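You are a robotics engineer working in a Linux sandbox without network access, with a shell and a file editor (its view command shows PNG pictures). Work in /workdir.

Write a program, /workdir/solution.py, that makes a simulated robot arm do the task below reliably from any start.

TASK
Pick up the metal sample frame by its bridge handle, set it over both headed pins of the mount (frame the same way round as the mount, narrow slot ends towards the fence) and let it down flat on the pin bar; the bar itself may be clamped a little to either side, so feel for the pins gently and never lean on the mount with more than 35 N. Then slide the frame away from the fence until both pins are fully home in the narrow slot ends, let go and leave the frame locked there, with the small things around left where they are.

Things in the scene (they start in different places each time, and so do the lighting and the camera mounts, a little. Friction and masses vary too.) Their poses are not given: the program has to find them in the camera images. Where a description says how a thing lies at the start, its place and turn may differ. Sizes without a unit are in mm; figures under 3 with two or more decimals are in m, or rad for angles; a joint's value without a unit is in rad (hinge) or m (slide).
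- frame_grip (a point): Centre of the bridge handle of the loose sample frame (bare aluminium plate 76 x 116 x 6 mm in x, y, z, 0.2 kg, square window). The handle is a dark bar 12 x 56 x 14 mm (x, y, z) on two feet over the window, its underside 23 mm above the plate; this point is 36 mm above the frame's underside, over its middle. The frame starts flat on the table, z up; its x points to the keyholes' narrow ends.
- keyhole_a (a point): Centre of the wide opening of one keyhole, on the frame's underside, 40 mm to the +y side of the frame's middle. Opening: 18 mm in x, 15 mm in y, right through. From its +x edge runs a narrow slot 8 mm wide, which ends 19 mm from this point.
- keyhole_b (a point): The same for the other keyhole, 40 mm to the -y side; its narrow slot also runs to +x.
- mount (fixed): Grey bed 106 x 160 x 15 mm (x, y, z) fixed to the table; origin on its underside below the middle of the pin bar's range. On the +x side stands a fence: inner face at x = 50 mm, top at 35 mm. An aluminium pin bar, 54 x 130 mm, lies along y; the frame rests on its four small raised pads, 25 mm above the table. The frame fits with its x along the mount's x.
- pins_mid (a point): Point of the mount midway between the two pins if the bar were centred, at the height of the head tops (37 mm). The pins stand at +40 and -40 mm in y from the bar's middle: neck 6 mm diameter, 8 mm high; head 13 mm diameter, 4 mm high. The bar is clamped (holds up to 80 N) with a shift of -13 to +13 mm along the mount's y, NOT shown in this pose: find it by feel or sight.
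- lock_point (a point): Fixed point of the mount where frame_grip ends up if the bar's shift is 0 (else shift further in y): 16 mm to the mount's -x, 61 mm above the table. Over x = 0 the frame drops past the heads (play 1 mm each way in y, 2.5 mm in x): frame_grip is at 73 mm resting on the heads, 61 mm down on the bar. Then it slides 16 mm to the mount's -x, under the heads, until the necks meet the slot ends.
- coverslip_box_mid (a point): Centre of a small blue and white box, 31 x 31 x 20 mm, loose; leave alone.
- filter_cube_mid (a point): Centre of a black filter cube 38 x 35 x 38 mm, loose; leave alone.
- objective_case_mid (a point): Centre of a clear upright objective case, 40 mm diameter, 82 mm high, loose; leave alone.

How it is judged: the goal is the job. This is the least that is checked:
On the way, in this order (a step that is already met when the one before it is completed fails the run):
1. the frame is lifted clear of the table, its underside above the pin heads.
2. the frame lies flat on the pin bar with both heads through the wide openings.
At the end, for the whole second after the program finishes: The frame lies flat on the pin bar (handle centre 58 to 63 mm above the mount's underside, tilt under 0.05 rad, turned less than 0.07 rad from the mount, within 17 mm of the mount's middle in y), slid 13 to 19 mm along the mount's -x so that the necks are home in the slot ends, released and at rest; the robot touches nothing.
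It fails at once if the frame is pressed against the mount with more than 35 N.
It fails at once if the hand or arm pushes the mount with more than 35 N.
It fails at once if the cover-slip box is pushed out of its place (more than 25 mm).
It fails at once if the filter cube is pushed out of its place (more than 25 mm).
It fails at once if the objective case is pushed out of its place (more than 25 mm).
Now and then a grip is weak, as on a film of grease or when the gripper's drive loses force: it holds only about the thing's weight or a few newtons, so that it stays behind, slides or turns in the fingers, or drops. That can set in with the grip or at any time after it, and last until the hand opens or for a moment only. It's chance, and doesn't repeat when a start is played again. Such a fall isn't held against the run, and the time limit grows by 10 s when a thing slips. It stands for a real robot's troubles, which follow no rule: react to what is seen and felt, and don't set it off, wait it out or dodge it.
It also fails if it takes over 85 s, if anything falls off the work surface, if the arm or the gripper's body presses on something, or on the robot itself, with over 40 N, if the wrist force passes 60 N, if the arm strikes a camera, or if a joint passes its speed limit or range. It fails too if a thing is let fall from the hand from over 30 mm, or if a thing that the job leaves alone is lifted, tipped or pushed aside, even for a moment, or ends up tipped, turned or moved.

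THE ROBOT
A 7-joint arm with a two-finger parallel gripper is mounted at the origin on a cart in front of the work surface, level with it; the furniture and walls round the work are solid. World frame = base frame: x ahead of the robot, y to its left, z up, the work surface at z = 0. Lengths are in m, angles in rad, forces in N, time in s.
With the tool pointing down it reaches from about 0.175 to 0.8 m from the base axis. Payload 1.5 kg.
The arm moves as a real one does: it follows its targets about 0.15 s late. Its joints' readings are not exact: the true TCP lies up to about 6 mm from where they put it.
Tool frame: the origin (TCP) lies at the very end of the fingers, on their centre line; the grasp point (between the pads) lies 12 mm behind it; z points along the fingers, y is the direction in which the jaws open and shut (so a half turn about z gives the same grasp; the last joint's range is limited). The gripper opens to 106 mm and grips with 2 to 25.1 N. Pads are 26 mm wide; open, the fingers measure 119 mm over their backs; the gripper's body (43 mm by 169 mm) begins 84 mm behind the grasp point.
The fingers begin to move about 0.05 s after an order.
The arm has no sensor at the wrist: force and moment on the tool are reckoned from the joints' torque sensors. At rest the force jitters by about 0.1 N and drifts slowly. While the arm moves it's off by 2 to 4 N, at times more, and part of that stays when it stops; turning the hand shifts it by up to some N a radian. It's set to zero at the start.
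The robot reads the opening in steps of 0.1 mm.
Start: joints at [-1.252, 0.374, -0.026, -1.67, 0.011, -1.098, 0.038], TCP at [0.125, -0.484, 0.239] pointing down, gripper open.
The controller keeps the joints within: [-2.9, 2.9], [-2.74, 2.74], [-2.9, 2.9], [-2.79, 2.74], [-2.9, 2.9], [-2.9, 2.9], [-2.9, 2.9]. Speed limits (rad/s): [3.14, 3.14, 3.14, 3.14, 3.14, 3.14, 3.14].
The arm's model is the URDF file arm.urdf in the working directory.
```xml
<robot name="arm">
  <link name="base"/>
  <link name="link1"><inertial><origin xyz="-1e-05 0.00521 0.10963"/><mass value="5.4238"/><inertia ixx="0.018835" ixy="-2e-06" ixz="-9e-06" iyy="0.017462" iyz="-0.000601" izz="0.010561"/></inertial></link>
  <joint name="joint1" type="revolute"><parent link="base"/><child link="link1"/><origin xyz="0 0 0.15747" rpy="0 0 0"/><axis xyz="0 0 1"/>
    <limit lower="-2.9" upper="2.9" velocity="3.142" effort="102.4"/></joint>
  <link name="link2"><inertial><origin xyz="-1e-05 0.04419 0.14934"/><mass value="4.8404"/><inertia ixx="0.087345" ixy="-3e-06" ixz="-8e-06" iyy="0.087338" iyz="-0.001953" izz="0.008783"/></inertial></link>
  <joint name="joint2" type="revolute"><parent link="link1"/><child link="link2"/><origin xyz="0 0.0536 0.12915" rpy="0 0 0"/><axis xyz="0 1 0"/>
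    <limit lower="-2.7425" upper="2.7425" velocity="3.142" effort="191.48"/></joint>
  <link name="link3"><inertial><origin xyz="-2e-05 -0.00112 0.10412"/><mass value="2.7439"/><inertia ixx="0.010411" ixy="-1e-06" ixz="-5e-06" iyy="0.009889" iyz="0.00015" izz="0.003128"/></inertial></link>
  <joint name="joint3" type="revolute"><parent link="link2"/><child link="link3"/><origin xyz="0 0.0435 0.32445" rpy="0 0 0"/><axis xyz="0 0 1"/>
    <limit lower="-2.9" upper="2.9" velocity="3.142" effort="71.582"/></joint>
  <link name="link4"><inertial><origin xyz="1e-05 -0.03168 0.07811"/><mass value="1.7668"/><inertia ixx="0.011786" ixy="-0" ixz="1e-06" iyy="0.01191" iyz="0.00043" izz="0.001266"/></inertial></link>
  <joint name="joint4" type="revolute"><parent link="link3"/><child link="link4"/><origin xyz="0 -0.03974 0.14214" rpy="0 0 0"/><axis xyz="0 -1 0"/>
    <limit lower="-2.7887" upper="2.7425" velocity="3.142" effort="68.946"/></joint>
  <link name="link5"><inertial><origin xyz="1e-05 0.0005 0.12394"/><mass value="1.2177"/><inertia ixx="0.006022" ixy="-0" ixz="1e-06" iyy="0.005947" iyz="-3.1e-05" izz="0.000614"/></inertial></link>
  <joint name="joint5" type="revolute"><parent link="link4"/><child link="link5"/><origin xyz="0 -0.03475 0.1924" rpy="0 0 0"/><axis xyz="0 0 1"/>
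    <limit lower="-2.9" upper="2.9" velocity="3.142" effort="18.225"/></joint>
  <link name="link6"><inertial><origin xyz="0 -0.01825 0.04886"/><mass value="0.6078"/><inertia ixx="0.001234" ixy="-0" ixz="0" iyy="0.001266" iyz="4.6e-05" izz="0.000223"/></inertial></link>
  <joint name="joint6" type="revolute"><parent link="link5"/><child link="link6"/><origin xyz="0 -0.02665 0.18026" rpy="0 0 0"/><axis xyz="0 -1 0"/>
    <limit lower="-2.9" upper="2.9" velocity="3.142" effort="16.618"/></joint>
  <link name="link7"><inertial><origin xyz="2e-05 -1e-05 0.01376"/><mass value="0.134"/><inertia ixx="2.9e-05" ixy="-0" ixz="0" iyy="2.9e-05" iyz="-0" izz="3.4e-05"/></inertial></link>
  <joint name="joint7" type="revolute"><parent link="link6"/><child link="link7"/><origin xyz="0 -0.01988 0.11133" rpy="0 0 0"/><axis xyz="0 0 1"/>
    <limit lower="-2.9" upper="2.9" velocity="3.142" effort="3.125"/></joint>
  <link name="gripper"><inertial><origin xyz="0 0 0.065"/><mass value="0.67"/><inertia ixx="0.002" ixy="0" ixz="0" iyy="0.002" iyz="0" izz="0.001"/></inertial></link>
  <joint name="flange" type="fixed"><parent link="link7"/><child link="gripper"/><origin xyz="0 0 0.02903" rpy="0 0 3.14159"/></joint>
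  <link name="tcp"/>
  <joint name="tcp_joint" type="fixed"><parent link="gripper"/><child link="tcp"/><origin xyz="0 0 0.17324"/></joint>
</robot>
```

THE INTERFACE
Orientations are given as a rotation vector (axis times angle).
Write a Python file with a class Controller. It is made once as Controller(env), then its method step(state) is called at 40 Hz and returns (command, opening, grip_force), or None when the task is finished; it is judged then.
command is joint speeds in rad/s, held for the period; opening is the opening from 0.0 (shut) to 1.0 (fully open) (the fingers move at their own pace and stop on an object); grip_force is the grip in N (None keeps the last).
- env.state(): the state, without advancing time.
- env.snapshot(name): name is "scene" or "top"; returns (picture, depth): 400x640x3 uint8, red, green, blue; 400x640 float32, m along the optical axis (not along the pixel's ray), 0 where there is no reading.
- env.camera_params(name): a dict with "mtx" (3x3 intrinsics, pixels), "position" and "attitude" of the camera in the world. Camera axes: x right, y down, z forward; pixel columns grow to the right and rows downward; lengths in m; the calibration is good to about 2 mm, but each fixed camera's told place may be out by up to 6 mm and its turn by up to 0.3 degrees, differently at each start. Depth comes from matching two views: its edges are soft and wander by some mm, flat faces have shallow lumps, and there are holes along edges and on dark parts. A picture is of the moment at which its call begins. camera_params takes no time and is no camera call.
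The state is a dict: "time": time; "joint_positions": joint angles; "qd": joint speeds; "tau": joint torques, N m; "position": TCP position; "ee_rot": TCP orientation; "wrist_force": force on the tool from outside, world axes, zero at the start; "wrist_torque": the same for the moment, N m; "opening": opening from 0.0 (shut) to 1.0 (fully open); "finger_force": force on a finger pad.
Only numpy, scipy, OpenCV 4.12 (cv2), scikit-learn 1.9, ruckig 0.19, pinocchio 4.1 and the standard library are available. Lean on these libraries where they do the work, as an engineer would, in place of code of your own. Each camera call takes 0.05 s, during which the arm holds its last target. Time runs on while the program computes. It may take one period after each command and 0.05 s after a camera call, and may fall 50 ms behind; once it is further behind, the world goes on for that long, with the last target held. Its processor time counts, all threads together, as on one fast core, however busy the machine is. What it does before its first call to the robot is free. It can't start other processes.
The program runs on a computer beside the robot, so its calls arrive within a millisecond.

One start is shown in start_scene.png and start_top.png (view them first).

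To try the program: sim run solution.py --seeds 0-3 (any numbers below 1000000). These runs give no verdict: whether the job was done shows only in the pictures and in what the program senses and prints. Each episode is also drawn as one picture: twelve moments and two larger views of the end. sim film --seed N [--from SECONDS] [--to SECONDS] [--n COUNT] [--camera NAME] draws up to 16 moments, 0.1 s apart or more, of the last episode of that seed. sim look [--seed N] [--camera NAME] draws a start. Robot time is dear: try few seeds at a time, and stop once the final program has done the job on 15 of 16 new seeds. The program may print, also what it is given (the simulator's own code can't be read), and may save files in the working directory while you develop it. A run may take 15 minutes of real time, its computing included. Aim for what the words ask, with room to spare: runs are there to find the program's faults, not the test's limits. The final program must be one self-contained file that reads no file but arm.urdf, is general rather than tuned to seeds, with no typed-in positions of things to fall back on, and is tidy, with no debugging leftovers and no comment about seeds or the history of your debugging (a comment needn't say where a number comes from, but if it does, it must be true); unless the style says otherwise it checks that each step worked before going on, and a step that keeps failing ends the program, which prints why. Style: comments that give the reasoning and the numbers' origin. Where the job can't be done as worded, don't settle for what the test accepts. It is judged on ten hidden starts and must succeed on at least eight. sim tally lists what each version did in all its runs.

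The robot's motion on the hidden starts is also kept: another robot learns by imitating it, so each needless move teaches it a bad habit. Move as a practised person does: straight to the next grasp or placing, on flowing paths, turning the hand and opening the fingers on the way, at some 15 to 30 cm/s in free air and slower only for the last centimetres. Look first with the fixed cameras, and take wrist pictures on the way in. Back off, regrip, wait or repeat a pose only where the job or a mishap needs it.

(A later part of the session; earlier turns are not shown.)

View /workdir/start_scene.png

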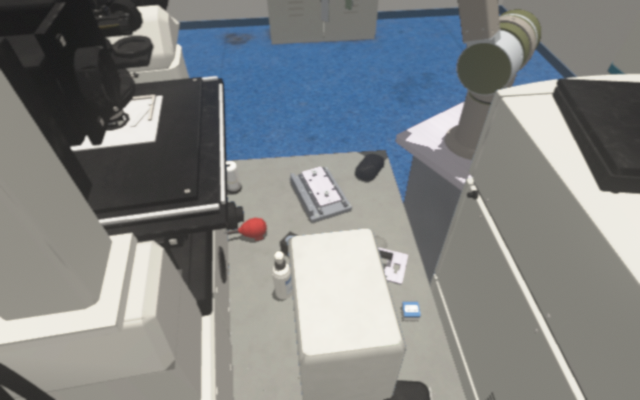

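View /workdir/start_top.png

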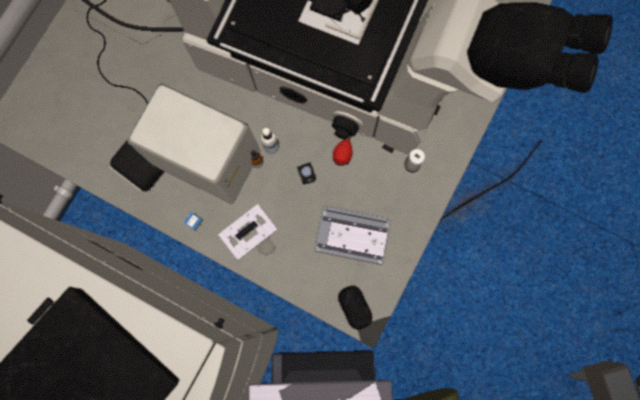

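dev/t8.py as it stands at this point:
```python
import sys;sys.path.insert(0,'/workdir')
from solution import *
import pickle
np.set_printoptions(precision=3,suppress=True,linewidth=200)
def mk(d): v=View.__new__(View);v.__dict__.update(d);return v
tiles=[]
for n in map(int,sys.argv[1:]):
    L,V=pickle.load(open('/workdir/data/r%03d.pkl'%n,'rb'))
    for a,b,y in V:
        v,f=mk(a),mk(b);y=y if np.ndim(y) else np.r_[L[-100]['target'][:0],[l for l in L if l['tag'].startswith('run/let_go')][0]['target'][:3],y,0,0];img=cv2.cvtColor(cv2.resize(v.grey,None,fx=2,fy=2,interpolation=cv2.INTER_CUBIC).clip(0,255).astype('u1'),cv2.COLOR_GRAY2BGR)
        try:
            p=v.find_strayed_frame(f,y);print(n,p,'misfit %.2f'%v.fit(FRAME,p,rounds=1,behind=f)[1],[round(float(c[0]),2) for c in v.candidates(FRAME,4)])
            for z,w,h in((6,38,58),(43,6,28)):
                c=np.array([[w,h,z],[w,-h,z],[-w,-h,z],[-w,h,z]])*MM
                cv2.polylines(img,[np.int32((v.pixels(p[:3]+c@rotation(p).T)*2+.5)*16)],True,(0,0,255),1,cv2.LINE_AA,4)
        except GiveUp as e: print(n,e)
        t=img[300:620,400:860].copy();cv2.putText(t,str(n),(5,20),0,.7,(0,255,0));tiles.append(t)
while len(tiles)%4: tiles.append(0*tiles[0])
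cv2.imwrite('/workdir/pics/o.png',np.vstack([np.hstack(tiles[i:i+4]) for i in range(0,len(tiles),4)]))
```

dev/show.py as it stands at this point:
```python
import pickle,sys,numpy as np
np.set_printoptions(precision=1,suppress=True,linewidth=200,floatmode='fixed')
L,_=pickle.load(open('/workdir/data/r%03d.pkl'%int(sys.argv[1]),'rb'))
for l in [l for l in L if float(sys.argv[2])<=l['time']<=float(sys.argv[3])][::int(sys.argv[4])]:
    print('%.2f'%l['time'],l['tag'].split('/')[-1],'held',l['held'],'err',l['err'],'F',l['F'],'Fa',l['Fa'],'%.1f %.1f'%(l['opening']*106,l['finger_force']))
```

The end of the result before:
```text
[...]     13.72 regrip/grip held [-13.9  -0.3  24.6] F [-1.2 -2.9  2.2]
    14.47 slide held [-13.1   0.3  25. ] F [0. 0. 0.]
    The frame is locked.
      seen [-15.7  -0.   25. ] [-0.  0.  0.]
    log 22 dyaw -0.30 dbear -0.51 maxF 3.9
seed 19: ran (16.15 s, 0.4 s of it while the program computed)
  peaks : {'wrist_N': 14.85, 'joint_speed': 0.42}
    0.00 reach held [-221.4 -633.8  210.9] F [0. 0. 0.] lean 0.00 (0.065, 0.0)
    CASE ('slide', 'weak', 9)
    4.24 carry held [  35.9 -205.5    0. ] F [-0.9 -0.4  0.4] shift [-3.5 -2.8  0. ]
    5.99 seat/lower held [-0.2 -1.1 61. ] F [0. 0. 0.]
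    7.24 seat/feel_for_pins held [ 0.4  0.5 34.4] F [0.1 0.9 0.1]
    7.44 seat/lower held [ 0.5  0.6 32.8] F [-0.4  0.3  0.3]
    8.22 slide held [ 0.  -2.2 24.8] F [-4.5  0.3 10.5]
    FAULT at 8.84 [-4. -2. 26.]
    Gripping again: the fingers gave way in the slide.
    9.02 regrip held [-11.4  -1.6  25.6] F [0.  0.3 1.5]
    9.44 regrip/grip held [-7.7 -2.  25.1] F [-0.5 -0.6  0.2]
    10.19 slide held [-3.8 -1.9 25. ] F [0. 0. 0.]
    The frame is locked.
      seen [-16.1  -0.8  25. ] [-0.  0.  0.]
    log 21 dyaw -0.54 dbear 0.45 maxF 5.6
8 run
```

```bash
cd /workdir; python dev/t8.py 16 17 18 19; echo 17; python dev/show.py 20 6.4 8.7 3; echo 12; python dev/show.py 19 16.3 20.1 6; echo 14; python dev/show.py 17 24.8 27.6 4; sim film --seed 16 --from 11.4 --to 13.07 --n 12; sim film --seed 17 --from 6.4 --to 8.6 --n 12
```

View /workdir/pics/o.png

```text
16 [ 0.448 -0.001  0.025  0.194  0.     0.   ] misfit 0.15 [0.75, 0.55, 0.52, 0.47]
16 [0.424 0.038 0.025 0.242 0.    0.   ] misfit 0.15 [0.75, 0.55, 0.42, 0.41]
17 [0.5   0.007 0.022 0.211 0.051 0.457] misfit 0.26 [0.69, 0.43, 0.43, 0.37]
17 [ 0.551 -0.075  0.     0.326  0.     0.   ] misfit 0.15 [0.82, 0.48, 0.47, 0.43]
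17 [0.436 0.083 0.025 0.005 0.    0.   ] misfit 0.41 [0.75, 0.49, 0.44, 0.43]
18 [ 0.542 -0.117  0.031  0.316 -0.129  0.057] misfit 0.22 [0.78, 0.54, 0.42, 0.39]
18 [ 0.454  0.047  0.    -0.015  0.     0.   ] misfit 0.10 [0.93, 0.54, 0.47, 0.42]
18 [ 0.544 -0.138  0.025  0.241  0.     0.   ] misfit 0.21 [0.78, 0.43, 0.42, 0.41]
19 [ 0.527 -0.161  0.    -0.26   0.     0.   ] misfit 0.12 [0.89, 0.54, 0.51, 0.45]
19 [0.454 0.091 0.025 0.175 0.    0.   ] misfit 0.15 [0.74, 0.52, 0.45, 0.44]
17
6.40 lower held [ 0.6 -0.4 51.7] err [-0.6  0.4 -5.1] F [ 0.4 -0.6 -0.3] Fa [ 0.8  0.9 -0.5] 11.9 25.0
6.47 lower held [ 0.5 -0.4 49.5] err [-0.5  0.4 -4.9] F [ 1.0 -0.3 -0.1] Fa [ 1.6  1.2 -0.4] 11.9 25.0
6.55 lower held [ 0.5 -0.3 47.4] err [-0.5  0.3 -4.5] F [-0.0 -0.6  1.3] Fa [0.7 0.6 1.0] 12.8 0.0
6.62 lower held [ 1.1  0.0 45.8] err [-1.1 -0.0 -4.5] F [ 0.2 -0.0  1.9] Fa [1.1 1.0 1.7] 14.0 0.0
6.70 lower held [ 0.7 -0.0 43.9] err [-0.7  0.0 -3.7] F [ 0.0 -0.4  0.6] Fa [1.0 0.5 0.5] 14.2 0.0
6.78 lower held [ 0.5 -0.1 42.2] err [-0.5  0.1 -3.1] F [-0.3 -0.3  0.1] Fa [0.7 0.7 1.1] 12.7 0.0
6.85 let_go held [ 0.3 -0.1 40.8] err [-0.3  0.1 -2.1] F [-1.3  0.5  5.6] Fa [-0.2  1.4  6.6] 3.4 3.2
6.92 let_go held [ 1.9  0.1 40.9] err [-1.9 -0.1 -2.2] F [ 2.0 -1.8  2.9] Fa [ 3.0 -1.0  4.0] 6.8 2.1
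7.00 let_go held [ 6.0  0.3 41.7] err [-6.0 -0.3 -2.9] F [ 6.0 -2.5  8.8] Fa [ 7.0 -1.6  9.8] 20.9 5.5
7.08 pause held [ 7.3  0.5 42.8] err [-7.3 -0.5 -4.0] F [ 6.1 -3.3 14.7] Fa [ 7.1 -2.4 15.7] 31.1 7.9
7.15 pause held [ 8.0  0.4 42.9] err [-8.0 -0.4 -4.1] F [ 6.2 -2.9 15.1] Fa [ 7.2 -2.0 16.1] 33.3 7.9
7.22 pause held [ 7.8  0.5 43.0] err [-7.8 -0.5 -4.2] F [ 6.0 -3.4 15.4] Fa [ 7.0 -2.5 16.4] 33.8 8.2
7.30 pause held [ 8.0  0.5 42.9] err [-8.0 -0.5 -4.2] F [ 6.4 -2.8 15.1] Fa [ 7.4 -1.9 16.1] 33.9 8.1
12
16.31 lower held [-0.3 -0.2 32.7] err [ 0.3  0.2 -2.2] F [ 0.1 -1.2  0.7] Fa [-1.9  0.3 -1.2] 11.9 25.0
16.46 lower held [-0.3 -0.2 30.7] err [ 0.3  0.2 -2.3] F [-0.5 -0.4  0.8] Fa [-2.5  1.1 -1.1] 11.9 25.0
16.61 lower held [-0.2 -0.2 28.6] err [ 0.2  0.2 -2.3] F [-0.8 -0.6  0.8] Fa [-2.8  0.9 -1.1] 11.9 25.0
16.76 lower held [-0.0  0.2 27.5] err [ 0.0 -0.2 -0.2] F [-1.7  1.1  7.8] Fa [-3.7  2.6  5.8] 11.9 25.0
16.91 slide held [ 0.0  0.3 27.3] err [-1.9 -0.3 -0.0] F [-1.8  1.3  6.5] Fa [-3.8  2.8  4.5] 11.9 25.0
17.06 slide held [-0.3  0.5 27.1] err [-5.4 -0.5  0.1] F [ 0.9 -0.1  5.7] Fa [-1.2  1.4  3.7] 11.9 25.0
17.21 slide held [-3.5  0.5 27.3] err [-5.9 -0.5 -0.1] F [ 2.2 -0.7  2.3] Fa [0.2 0.8 0.3] 11.9 25.0
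17.36 slide held [-7.8  0.1 27.3] err [-5.3 -0.1 -0.1] F [ 2.1 -0.8 -0.1] Fa [ 0.0  0.7 -2.0] 11.9 25.0
17.51 slide held [-9.8 -0.2 27.8] err [-6.7  0.2 -0.5] F [ 5.3 -2.0 -2.2] Fa [ 3.3 -0.5 -4.2] 11.9 25.0
17.66 slide held [-11.0  -0.0  28.2] err [-8.2 -0.2 -1.0] F [ 8.1 -2.9 -3.6] Fa [ 6.1 -1.4 -5.6] 11.9 25.0
17.81 slide held [-11.9   0.2  28.5] err [-8.9 -0.7 -1.3] F [10.1 -3.0 -6.0] Fa [ 8.1 -1.5 -7.9] 12.0 25.0
17.96 slide held [-12.3   0.2  28.6] err [-9.0 -1.1 -1.4] F [11.6 -3.0 -8.2] Fa [  9.6  -1.5 -10.1] 12.0 25.0
18.11 slide held [-12.4   0.2  28.6] err [-9.0 -1.3 -1.4] F [11.7 -2.8 -8.5] Fa [  9.7  -1.3 -10.5] 12.0 25.0
18.26 slide held [-12.4   0.1  28.6] err [-9.0 -1.4 -1.4] F [12.0 -2.3 -8.3] Fa [  9.9  -0.8 -10.2] 12.0 25.0
18.41 slide held [-12.5   0.1  28.6] err [-9.0 -1.4 -1.4] F [12.4 -2.1 -8.4] Fa [ 10.3  -0.6 -10.3] 12.0 25.0
18.56 slide held [-12.5   0.1  28.6] err [-9.0 -1.4 -1.4] F [11.9 -2.2 -8.6] Fa [  9.9  -0.7 -10.5] 12.0 25.0
18.71 slide held [-12.5   0.1  28.6] err [-9.0 -1.4 -1.4] F [11.9 -2.0 -8.5] Fa [  9.9  -0.5 -10.5] 12.0 25.0
18.86 slide held [-12.5   0.1  28.6] err [-9.1 -1.4 -1.4] F [11.9 -2.1 -8.4] Fa [  9.9  -0.6 -10.4] 12.0 25.0
19.01 slide held [-12.5   0.1  28.6] err [-9.1 -1.4 -1.4] F [12.2 -1.9 -8.3] Fa [ 10.2  -0.4 -10.3] 12.0 25.0
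19.16 slide held [-12.5   0.1  28.6] err [-9.1 -1.4 -1.4] F [12.0 -1.9 -8.2] Fa [ 10.0  -0.4 -10.1] 12.0 25.0
19.31 slide held [-12.5   0.1  28.6] err [-9.1 -1.5 -1.4] F [12.0 -1.8 -8.6] Fa [ 10.0  -0.3 -10.6] 12.0 25.0
19.46 slide held [-12.5   0.1  28.6] err [-9.0 -1.5 -1.4] F [12.2 -1.8 -8.6] Fa [ 10.1  -0.3 -10.6] 12.0 25.0
19.61 slide held [-12.5   0.1  28.6] err [-9.0 -1.5 -1.4] F [12.1 -1.7 -8.5] Fa [ 10.0  -0.2 -10.4] 12.0 25.0
19.76 slide held [-12.5   0.1  28.6] err [-8.9 -1.5 -1.4] F [12.2 -1.9 -8.4] Fa [ 10.2  -0.4 -10.4] 12.0 25.0
19.91 let_go held [-12.5   0.1  28.6] err [-8.8 -1.5 -1.4] F [12.2 -1.9 -8.5] Fa [ 10.2  -0.4 -10.5] 12.0 25.0
20.06 follow held [-21.5  -1.4  27.4] err [ 0.5  0.1 -0.1] F [0.4 1.0 1.8] Fa [-1.7  2.5 -0.2] 31.1 0.7
14
24.82 lower held [ 0.3 -0.1 37.9] err [-0.3  0.1 -2.5] F [ 0.2  0.0 -0.1] Fa [-0.1  0.5 -2.7] 11.9 25.0
24.92 lower held [ 0.2 -0.1 36.5] err [-0.2  0.1 -2.5] F [0.1 0.4 0.7] Fa [-0.2  0.9 -1.9] 11.9 25.0
25.02 lower held [ 0.2 -0.1 35.0] err [-0.2  0.1 -2.5] F [0.0 0.9 0.3] Fa [-0.3  1.3 -2.3] 11.9 25.0
25.12 lower held [ 0.2 -0.1 33.6] err [-0.2  0.1 -2.5] F [0.3 0.9 0.6] Fa [-0.0  1.4 -2.0] 11.9 25.0
25.22 lower held [ 0.2 -0.1 32.2] err [-0.2  0.1 -2.5] F [-0.2  0.4  0.6] Fa [-0.5  0.9 -2.0] 11.9 25.0
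25.32 lower held [ 0.2 -0.1 30.8] err [-0.2  0.1 -2.5] F [-0.1  0.6  0.5] Fa [-0.4  1.1 -2.1] 11.9 25.0
25.42 lower held [ 0.2 -0.0 29.4] err [-0.2  0.0 -2.5] F [-0.4  0.2 -0.2] Fa [-0.7  0.7 -2.8] 11.9 25.0
25.52 lower held [ 0.2 -0.0 28.0] err [-0.2  0.0 -2.5] F [-0.7  0.7 -0.2] Fa [-1.0  1.2 -2.8] 11.9 25.0
25.62 lower held [ 0.2 -0.0 26.6] err [-0.2  0.0 -2.5] F [-0.9  0.7 -0.4] Fa [-1.2  1.2 -3.0] 11.9 25.0
25.72 lower held [ 0.4  0.0 25.5] err [-0.4 -0.0 -2.7] F [-1.6  1.2  3.9] Fa [-1.9  1.7  1.3] 11.9 25.0
25.82 lower held [ 0.4  0.1 25.3] err [-0.4 -0.1 -0.3] F [-4.4  2.1 13.5] Fa [-4.7  2.6 10.9] 11.9 25.0
25.92 slide held [ 0.4  0.1 25.3] err [-1.1 -0.1 -0.0] F [-3.9  2.1 12.3] Fa [-4.1  2.6  9.7] 11.9 25.0
26.02 slide held [ 0.4  0.1 25.4] err [-3.5 -0.1 -0.0] F [-3.0  1.5  9.4] Fa [-3.2  2.0  6.8] 11.9 25.0
26.12 slide held [ 0.1  0.1 25.5] err [-5.7 -0.1 -0.2] F [0.1 0.9 4.9] Fa [-0.2  1.4  2.2] 11.9 25.0
26.22 slide held [-1.6  0.2 25.6] err [-6.5 -0.1 -0.3] F [2.2 0.7 3.2] Fa [1.9 1.2 0.6] 11.9 25.0
26.32 slide held [-5.0  0.1 25.6] err [-5.6 -0.1 -0.3] F [ 2.8 -0.1  3.3] Fa [2.5 0.4 0.7] 11.9 25.0
26.42 slide held [-8.0  0.1 25.6] err [-5.1 -0.0 -0.3] F [ 3.1 -0.3  3.4] Fa [2.8 0.2 0.8] 11.9 25.0
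26.52 slide held [-10.8   0.0  25.6] err [-4.2 -0.0 -0.3] F [ 2.1 -0.5  3.1] Fa [ 1.8 -0.0  0.5] 11.9 25.0
26.62 slide held [-13.2   0.0  25.6] err [-3.2 -0.0 -0.3] F [2.9 0.1 4.1] Fa [2.6 0.6 1.5] 11.9 25.0
26.72 slide held [-13.6   0.0  25.7] err [-4.2  0.0 -0.4] F [ 5.7 -1.1  0.7] Fa [ 5.4 -0.6 -1.9] 11.9 25.0
26.82 pause held [-13.8   0.0  25.8] err [ 0.1 -0.0 -0.5] F [ 8.0 -2.1 -1.7] Fa [ 7.7 -1.6 -4.3] 11.9 25.0
26.92 let_go held [-13.8   0.1  25.9] err [ 0.0 -0.0 -0.6] F [ 6.2 -1.6 -1.2] Fa [ 5.9 -1.1 -3.8] 11.9 25.0
27.02 let_go held [-17.6  -0.6  25.1] err [3.9 0.6 0.2] F [-0.5 -0.1  2.1] Fa [-0.8  0.4 -0.5] 20.9 0.0
27.12 follow held [-16.7  -0.9  25.0] err [2.9 0.9 1.2] F [ 0.8 -1.0  1.8] Fa [ 0.5 -0.5 -0.8] 32.2 0.0
27.22 follow held [-15.5  -0.6  25.4] err [1.8 0.6 7.1] F [ 0.8 -0.9  1.9] Fa [ 0.5 -0.4 -0.7] 33.8 0.0
27.32 follow held [-15.8  -0.3  27.9] err [ 2.1  0.3 15.6] F [1.7 0.0 0.4] Fa [ 1.4  0.5 -2.2] 34.0 0.0
27.42 follow held [-14.8  -0.6  36.7] err [ 1.1  0.6 18.6] F [2.1 0.5 0.9] Fa [ 1.8  1.0 -1.7] 34.0 0.0
27.52 follow held [-13.9  -0.2  48.2] err [ 0.2  0.2 18.8] F [1.1 1.4 1.9] Fa [ 0.8  1.9 -0.7] 34.0 0.0
picture: /workdir/pics/part_1_16.png
picture: /workdir/pics/part_2_17.png
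```

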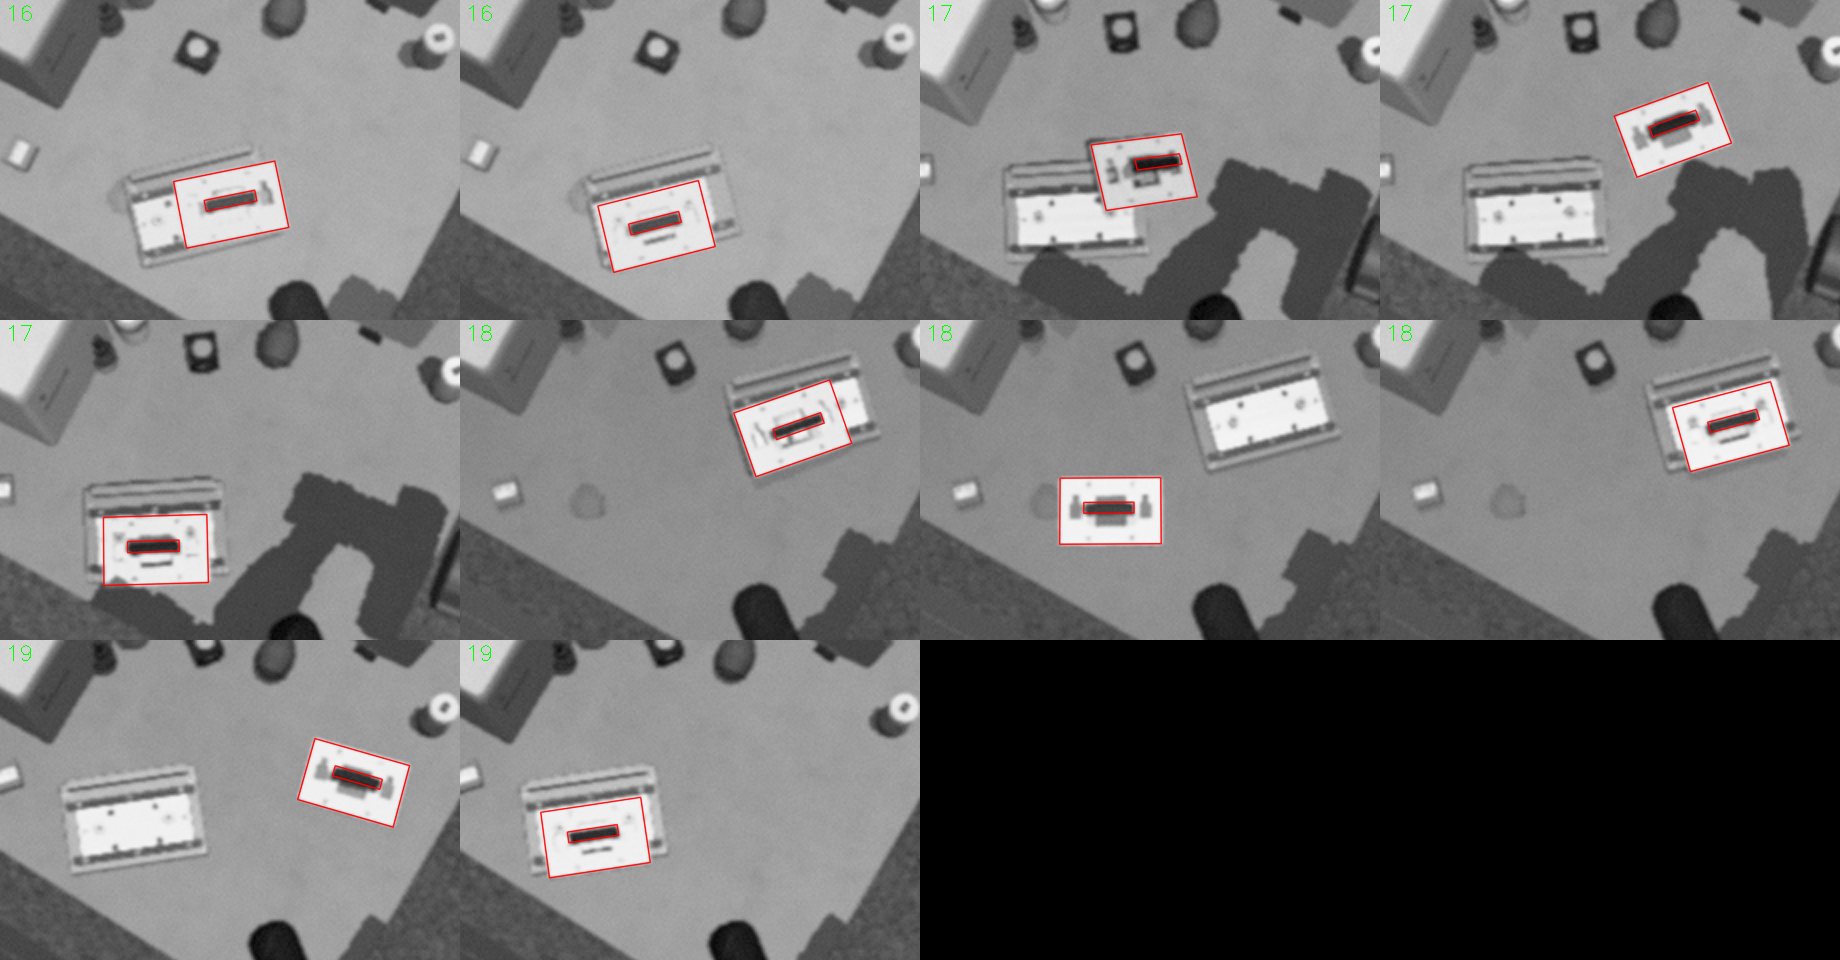

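View /workdir/pics/part_1_16.png

```bash
cd /workdir; sim film --seed 16 --from 8.7 --to 8.9 --n 1 --camera top; python dev/show.py 17 21.4 22.4 2;python dev/show.py 19 12.4 13.7 2
```

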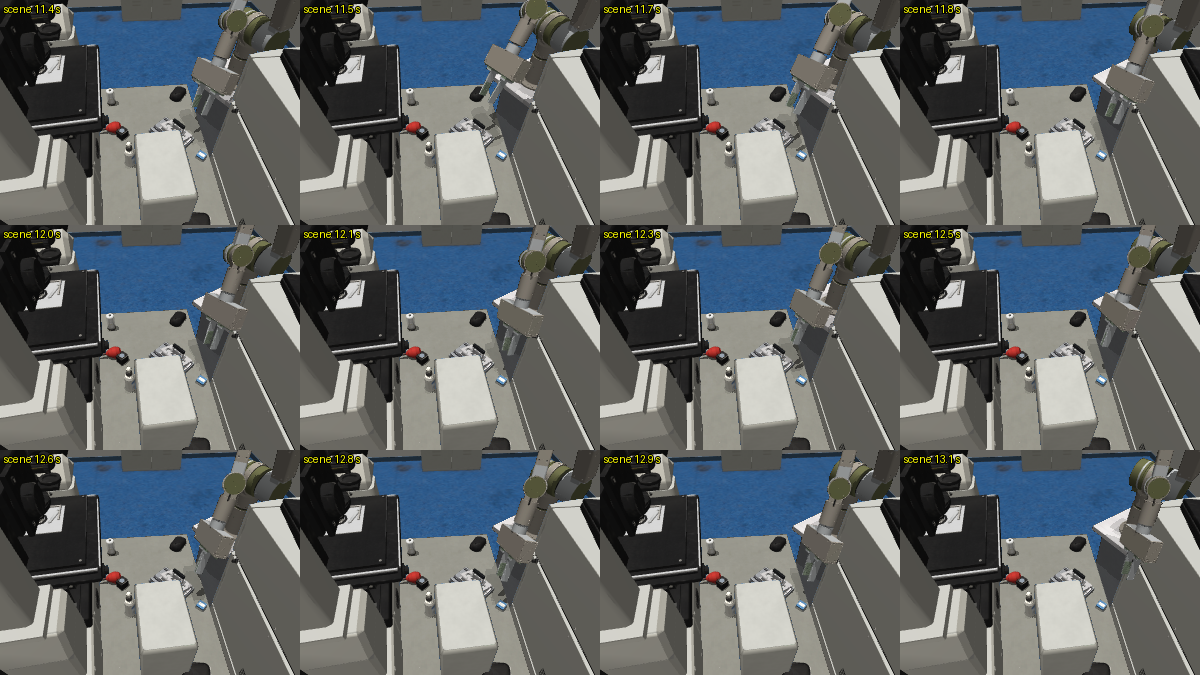

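```text
picture: /workdir/pics/part_3_16.png
21.42 close held [  93.6 -161.6    0.8] err [-0.4  0.5 -0.8] F [0.0 0.0 0.0] Fa [0.4 0.9 0.0] 52.0 0.0
21.47 close held [  93.6 -161.6    0.7] err [-0.4  0.5 -0.7] F [0.0 0.0 0.0] Fa [ 0.3  0.8 -0.0] 50.4 0.0
21.52 close held [  93.6 -161.5    0.7] err [-0.4  0.5 -0.7] F [0.0 0.0 0.0] Fa [0.3 0.8 0.1] 48.0 0.0
21.57 close held [  93.5 -161.5    0.6] err [-0.3  0.4 -0.6] F [0.0 0.0 0.0] Fa [0.2 1.0 0.2] 45.1 0.0
21.62 close held [  93.5 -161.5    0.5] err [-0.3  0.4 -0.5] F [0.0 0.0 0.0] Fa [0.3 1.2 0.1] 42.1 0.0
21.67 close held [  93.4 -161.5    0.4] err [-0.2  0.4 -0.4] F [0.0 0.0 0.0] Fa [0.4 1.1 0.2] 39.2 0.0
21.72 close held [  93.4 -161.4    0.4] err [-0.2  0.3 -0.4] F [0.0 0.0 0.0] Fa [0.6 1.0 0.2] 36.2 0.0
21.77 close held [  93.4 -161.3    0.3] err [-0.2  0.2 -0.3] F [0.0 0.0 0.0] Fa [0.5 1.1 0.3] 33.2 0.0
21.82 close held [  93.4 -161.3    0.3] err [-0.2  0.2 -0.3] F [0.0 0.0 0.0] Fa [0.6 1.1 0.3] 30.3 0.0
21.87 close held [  93.4 -161.3    0.3] err [-0.2  0.2 -0.3] F [0.0 0.0 0.0] Fa [0.5 0.7 0.3] 27.2 0.0
21.92 close held [  93.4 -161.3    0.3] err [-0.2  0.2 -0.3] F [0.0 0.0 0.0] Fa [0.5 0.8 0.4] 24.2 0.0
21.97 close held [  93.3 -161.3    0.2] err [-0.2  0.2 -0.2] F [0.0 0.0 0.0] Fa [0.5 1.0 0.3] 21.2 0.0
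22.02 close held [  93.3 -161.3    0.2] err [-0.2  0.2 -0.2] F [0.0 0.0 0.0] Fa [0.5 1.0 0.4] 18.2 0.0
22.07 close held [  93.3 -161.3    0.2] err [-0.1  0.2 -0.2] F [0.0 0.0 0.0] Fa [0.6 0.8 0.2] 15.2 0.0
22.12 close held [  92.7 -161.5    0.1] err [ 0.5  0.4 -0.1] F [-1.1 -0.2  1.1] Fa [-0.4  0.6  1.3] 12.2 0.6
22.17 pause held [  92.6 -161.5    0.1] err [ 0.5  0.4 -0.1] F [-0.9  0.0  2.5] Fa [-0.2  0.8  2.7] 11.9 25.0
22.22 pause held [  92.6 -161.5    0.1] err [ 0.6  0.4 -0.1] F [-0.7 -0.4  0.6] Fa [-0.1  0.4  0.9] 11.9 25.0
22.27 follow held [  93.7 -160.8   -0.0] err [ 0.5  0.4 -0.0] F [-0.8 -0.1  1.4] Fa [-0.1  0.7  1.6] 11.9 25.0
22.32 follow held [  93.7 -160.8    0.0] err [0.6 0.4 0.8] F [-0.7 -0.2  0.7] Fa [-0.0  0.6  1.0] 11.9 25.0
22.37 follow held [  93.7 -160.8   -0.0] err [0.5 0.4 3.2] F [-0.6 -0.2  1.4] Fa [0.0 0.6 1.7] 11.9 25.0
12.41 pause held [  12.9 -259.0    1.6] err [ 0.4 -0.0 -1.6] F [-0.8  0.3 -0.9] Fa [-2.4  1.2 -0.3] 34.0 0.0
12.46 pause held [  13.2 -259.2    0.9] err [ 0.1  0.1 -0.9] F [-0.5  0.1 -0.6] Fa [-2.1  1.0  0.0] 34.0 0.0
12.51 pause held [  13.5 -259.3    0.8] err [-0.2  0.2 -0.8] F [-0.2  0.3 -0.5] Fa [-1.8  1.2  0.1] 34.0 0.0
12.56 close held [  13.7 -259.4    0.8] err [-0.4  0.3 -0.8] F [0.0 0.0 0.0] Fa [-2.1  1.4  0.2] 34.0 0.0
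12.61 close held [  13.7 -259.4    0.7] err [-0.4  0.4 -0.7] F [0.0 0.0 0.0] Fa [-2.0  1.3  0.2] 33.3 0.0
12.66 close held [  13.6 -259.4    0.7] err [-0.3  0.4 -0.7] F [0.0 0.0 0.0] Fa [-2.4  1.3  0.0] 31.2 0.0
12.71 close held [  13.6 -259.4    0.6] err [-0.3  0.3 -0.6] F [0.0 0.0 0.0] Fa [-2.2  1.5  0.1] 28.5 0.0
12.76 close held [  13.6 -259.4    0.5] err [-0.3  0.3 -0.5] F [0.0 0.0 0.0] Fa [-2.2  1.5  0.2] 25.6 0.0
12.81 close held [  13.5 -259.4    0.5] err [-0.2  0.3 -0.5] F [0.0 0.0 0.0] Fa [-2.1  1.8  0.0] 22.7 0.0
12.86 close held [  13.5 -259.3    0.4] err [-0.2  0.3 -0.4] F [0.0 0.0 0.0] Fa [-2.1  1.5 -0.1] 19.7 0.0
12.91 close held [  12.6 -258.9    0.2] err [ 0.7 -0.1 -0.2] F [-1.5  1.5  1.4] Fa [-3.6  3.0  1.3] 16.7 0.8
12.96 close held [  11.8 -258.7   -0.0] err [ 1.5 -0.4  0.0] F [-1.7  1.3  1.2] Fa [-3.8  2.8  1.1] 13.6 0.9
13.01 pause held [  12.2 -258.9   -0.1] err [ 1.1 -0.2  0.1] F [-0.5  0.7 -0.0] Fa [-2.6  2.2 -0.1] 11.9 25.0
13.06 pause held [  12.3 -258.9   -0.1] err [ 1.0 -0.1  0.1] F [-0.5  0.7  0.6] Fa [-2.6  2.2  0.6] 11.9 25.0
13.11 follow held [  12.4 -258.6    0.0] err [ 1.0 -0.1  0.1] F [-0.3  0.5  0.4] Fa [-2.4  2.0  0.3] 11.9 25.0
13.16 follow held [  12.4 -258.6   -0.0] err [ 1.0 -0.1  0.5] F [-0.7  0.7  0.6] Fa [-2.8  2.2  0.5] 11.9 25.0
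13.21 follow held [  12.4 -258.6   -0.0] err [ 1.0 -0.1  2.0] F [-0.6  0.5  0.6] Fa [-2.7  2.0  0.5] 11.9 25.0
13.26 follow held [  12.4 -258.6   -0.0] err [ 1.0 -0.1  5.2] F [-0.9  0.8  0.5] Fa [-3.0  2.3  0.5] 11.9 25.0
13.31 follow held [  12.4 -258.6    0.0] err [ 1.0 -0.2 10.4] F [-0.1  0.2 -1.0] Fa [-2.2  1.7 -1.1] 11.9 25.0
13.36 follow held [  11.9 -258.0    0.7] err [ 1.5 -0.8 16.8] F [ 0.7  0.4 -3.2] Fa [-1.4  1.9 -3.3] 11.9 25.0
13.41 follow held [  10.7 -257.4    3.3] err [ 2.8 -1.4 22.5] F [ 0.4  1.2 -3.3] Fa [-1.8  2.8 -3.4] 11.9 25.0
13.46 follow held [  10.9 -257.7    8.5] err [ 2.6 -1.1 26.3] F [-0.5  0.8 -4.1] Fa [-2.6  2.4 -4.2] 11.9 25.0
13.51 follow held [  11.9 -258.5   15.7] err [ 1.6 -0.2 27.7] F [ 0.3  0.3 -2.4] Fa [-1.8  1.8 -2.5] 11.9 25.0
13.56 follow held [  12.6 -259.1   24.1] err [ 0.8  0.5 27.1] F [-0.8 -0.4 -1.5] Fa [-3.0  1.1 -1.6] 11.9 25.0
13.61 follow held [  13.0 -259.4   32.9] err [ 0.3  1.6 24.6] F [ 1.5 -0.9 -1.4] Fa [-0.6  0.6 -1.5] 11.9 25.0
13.66 follow held [  13.3 -259.7   41.4] err [-0.0  4.2 20.3] F [ 0.5 -0.4 -1.3] Fa [-1.6  1.2 -1.4] 11.9 25.0
```

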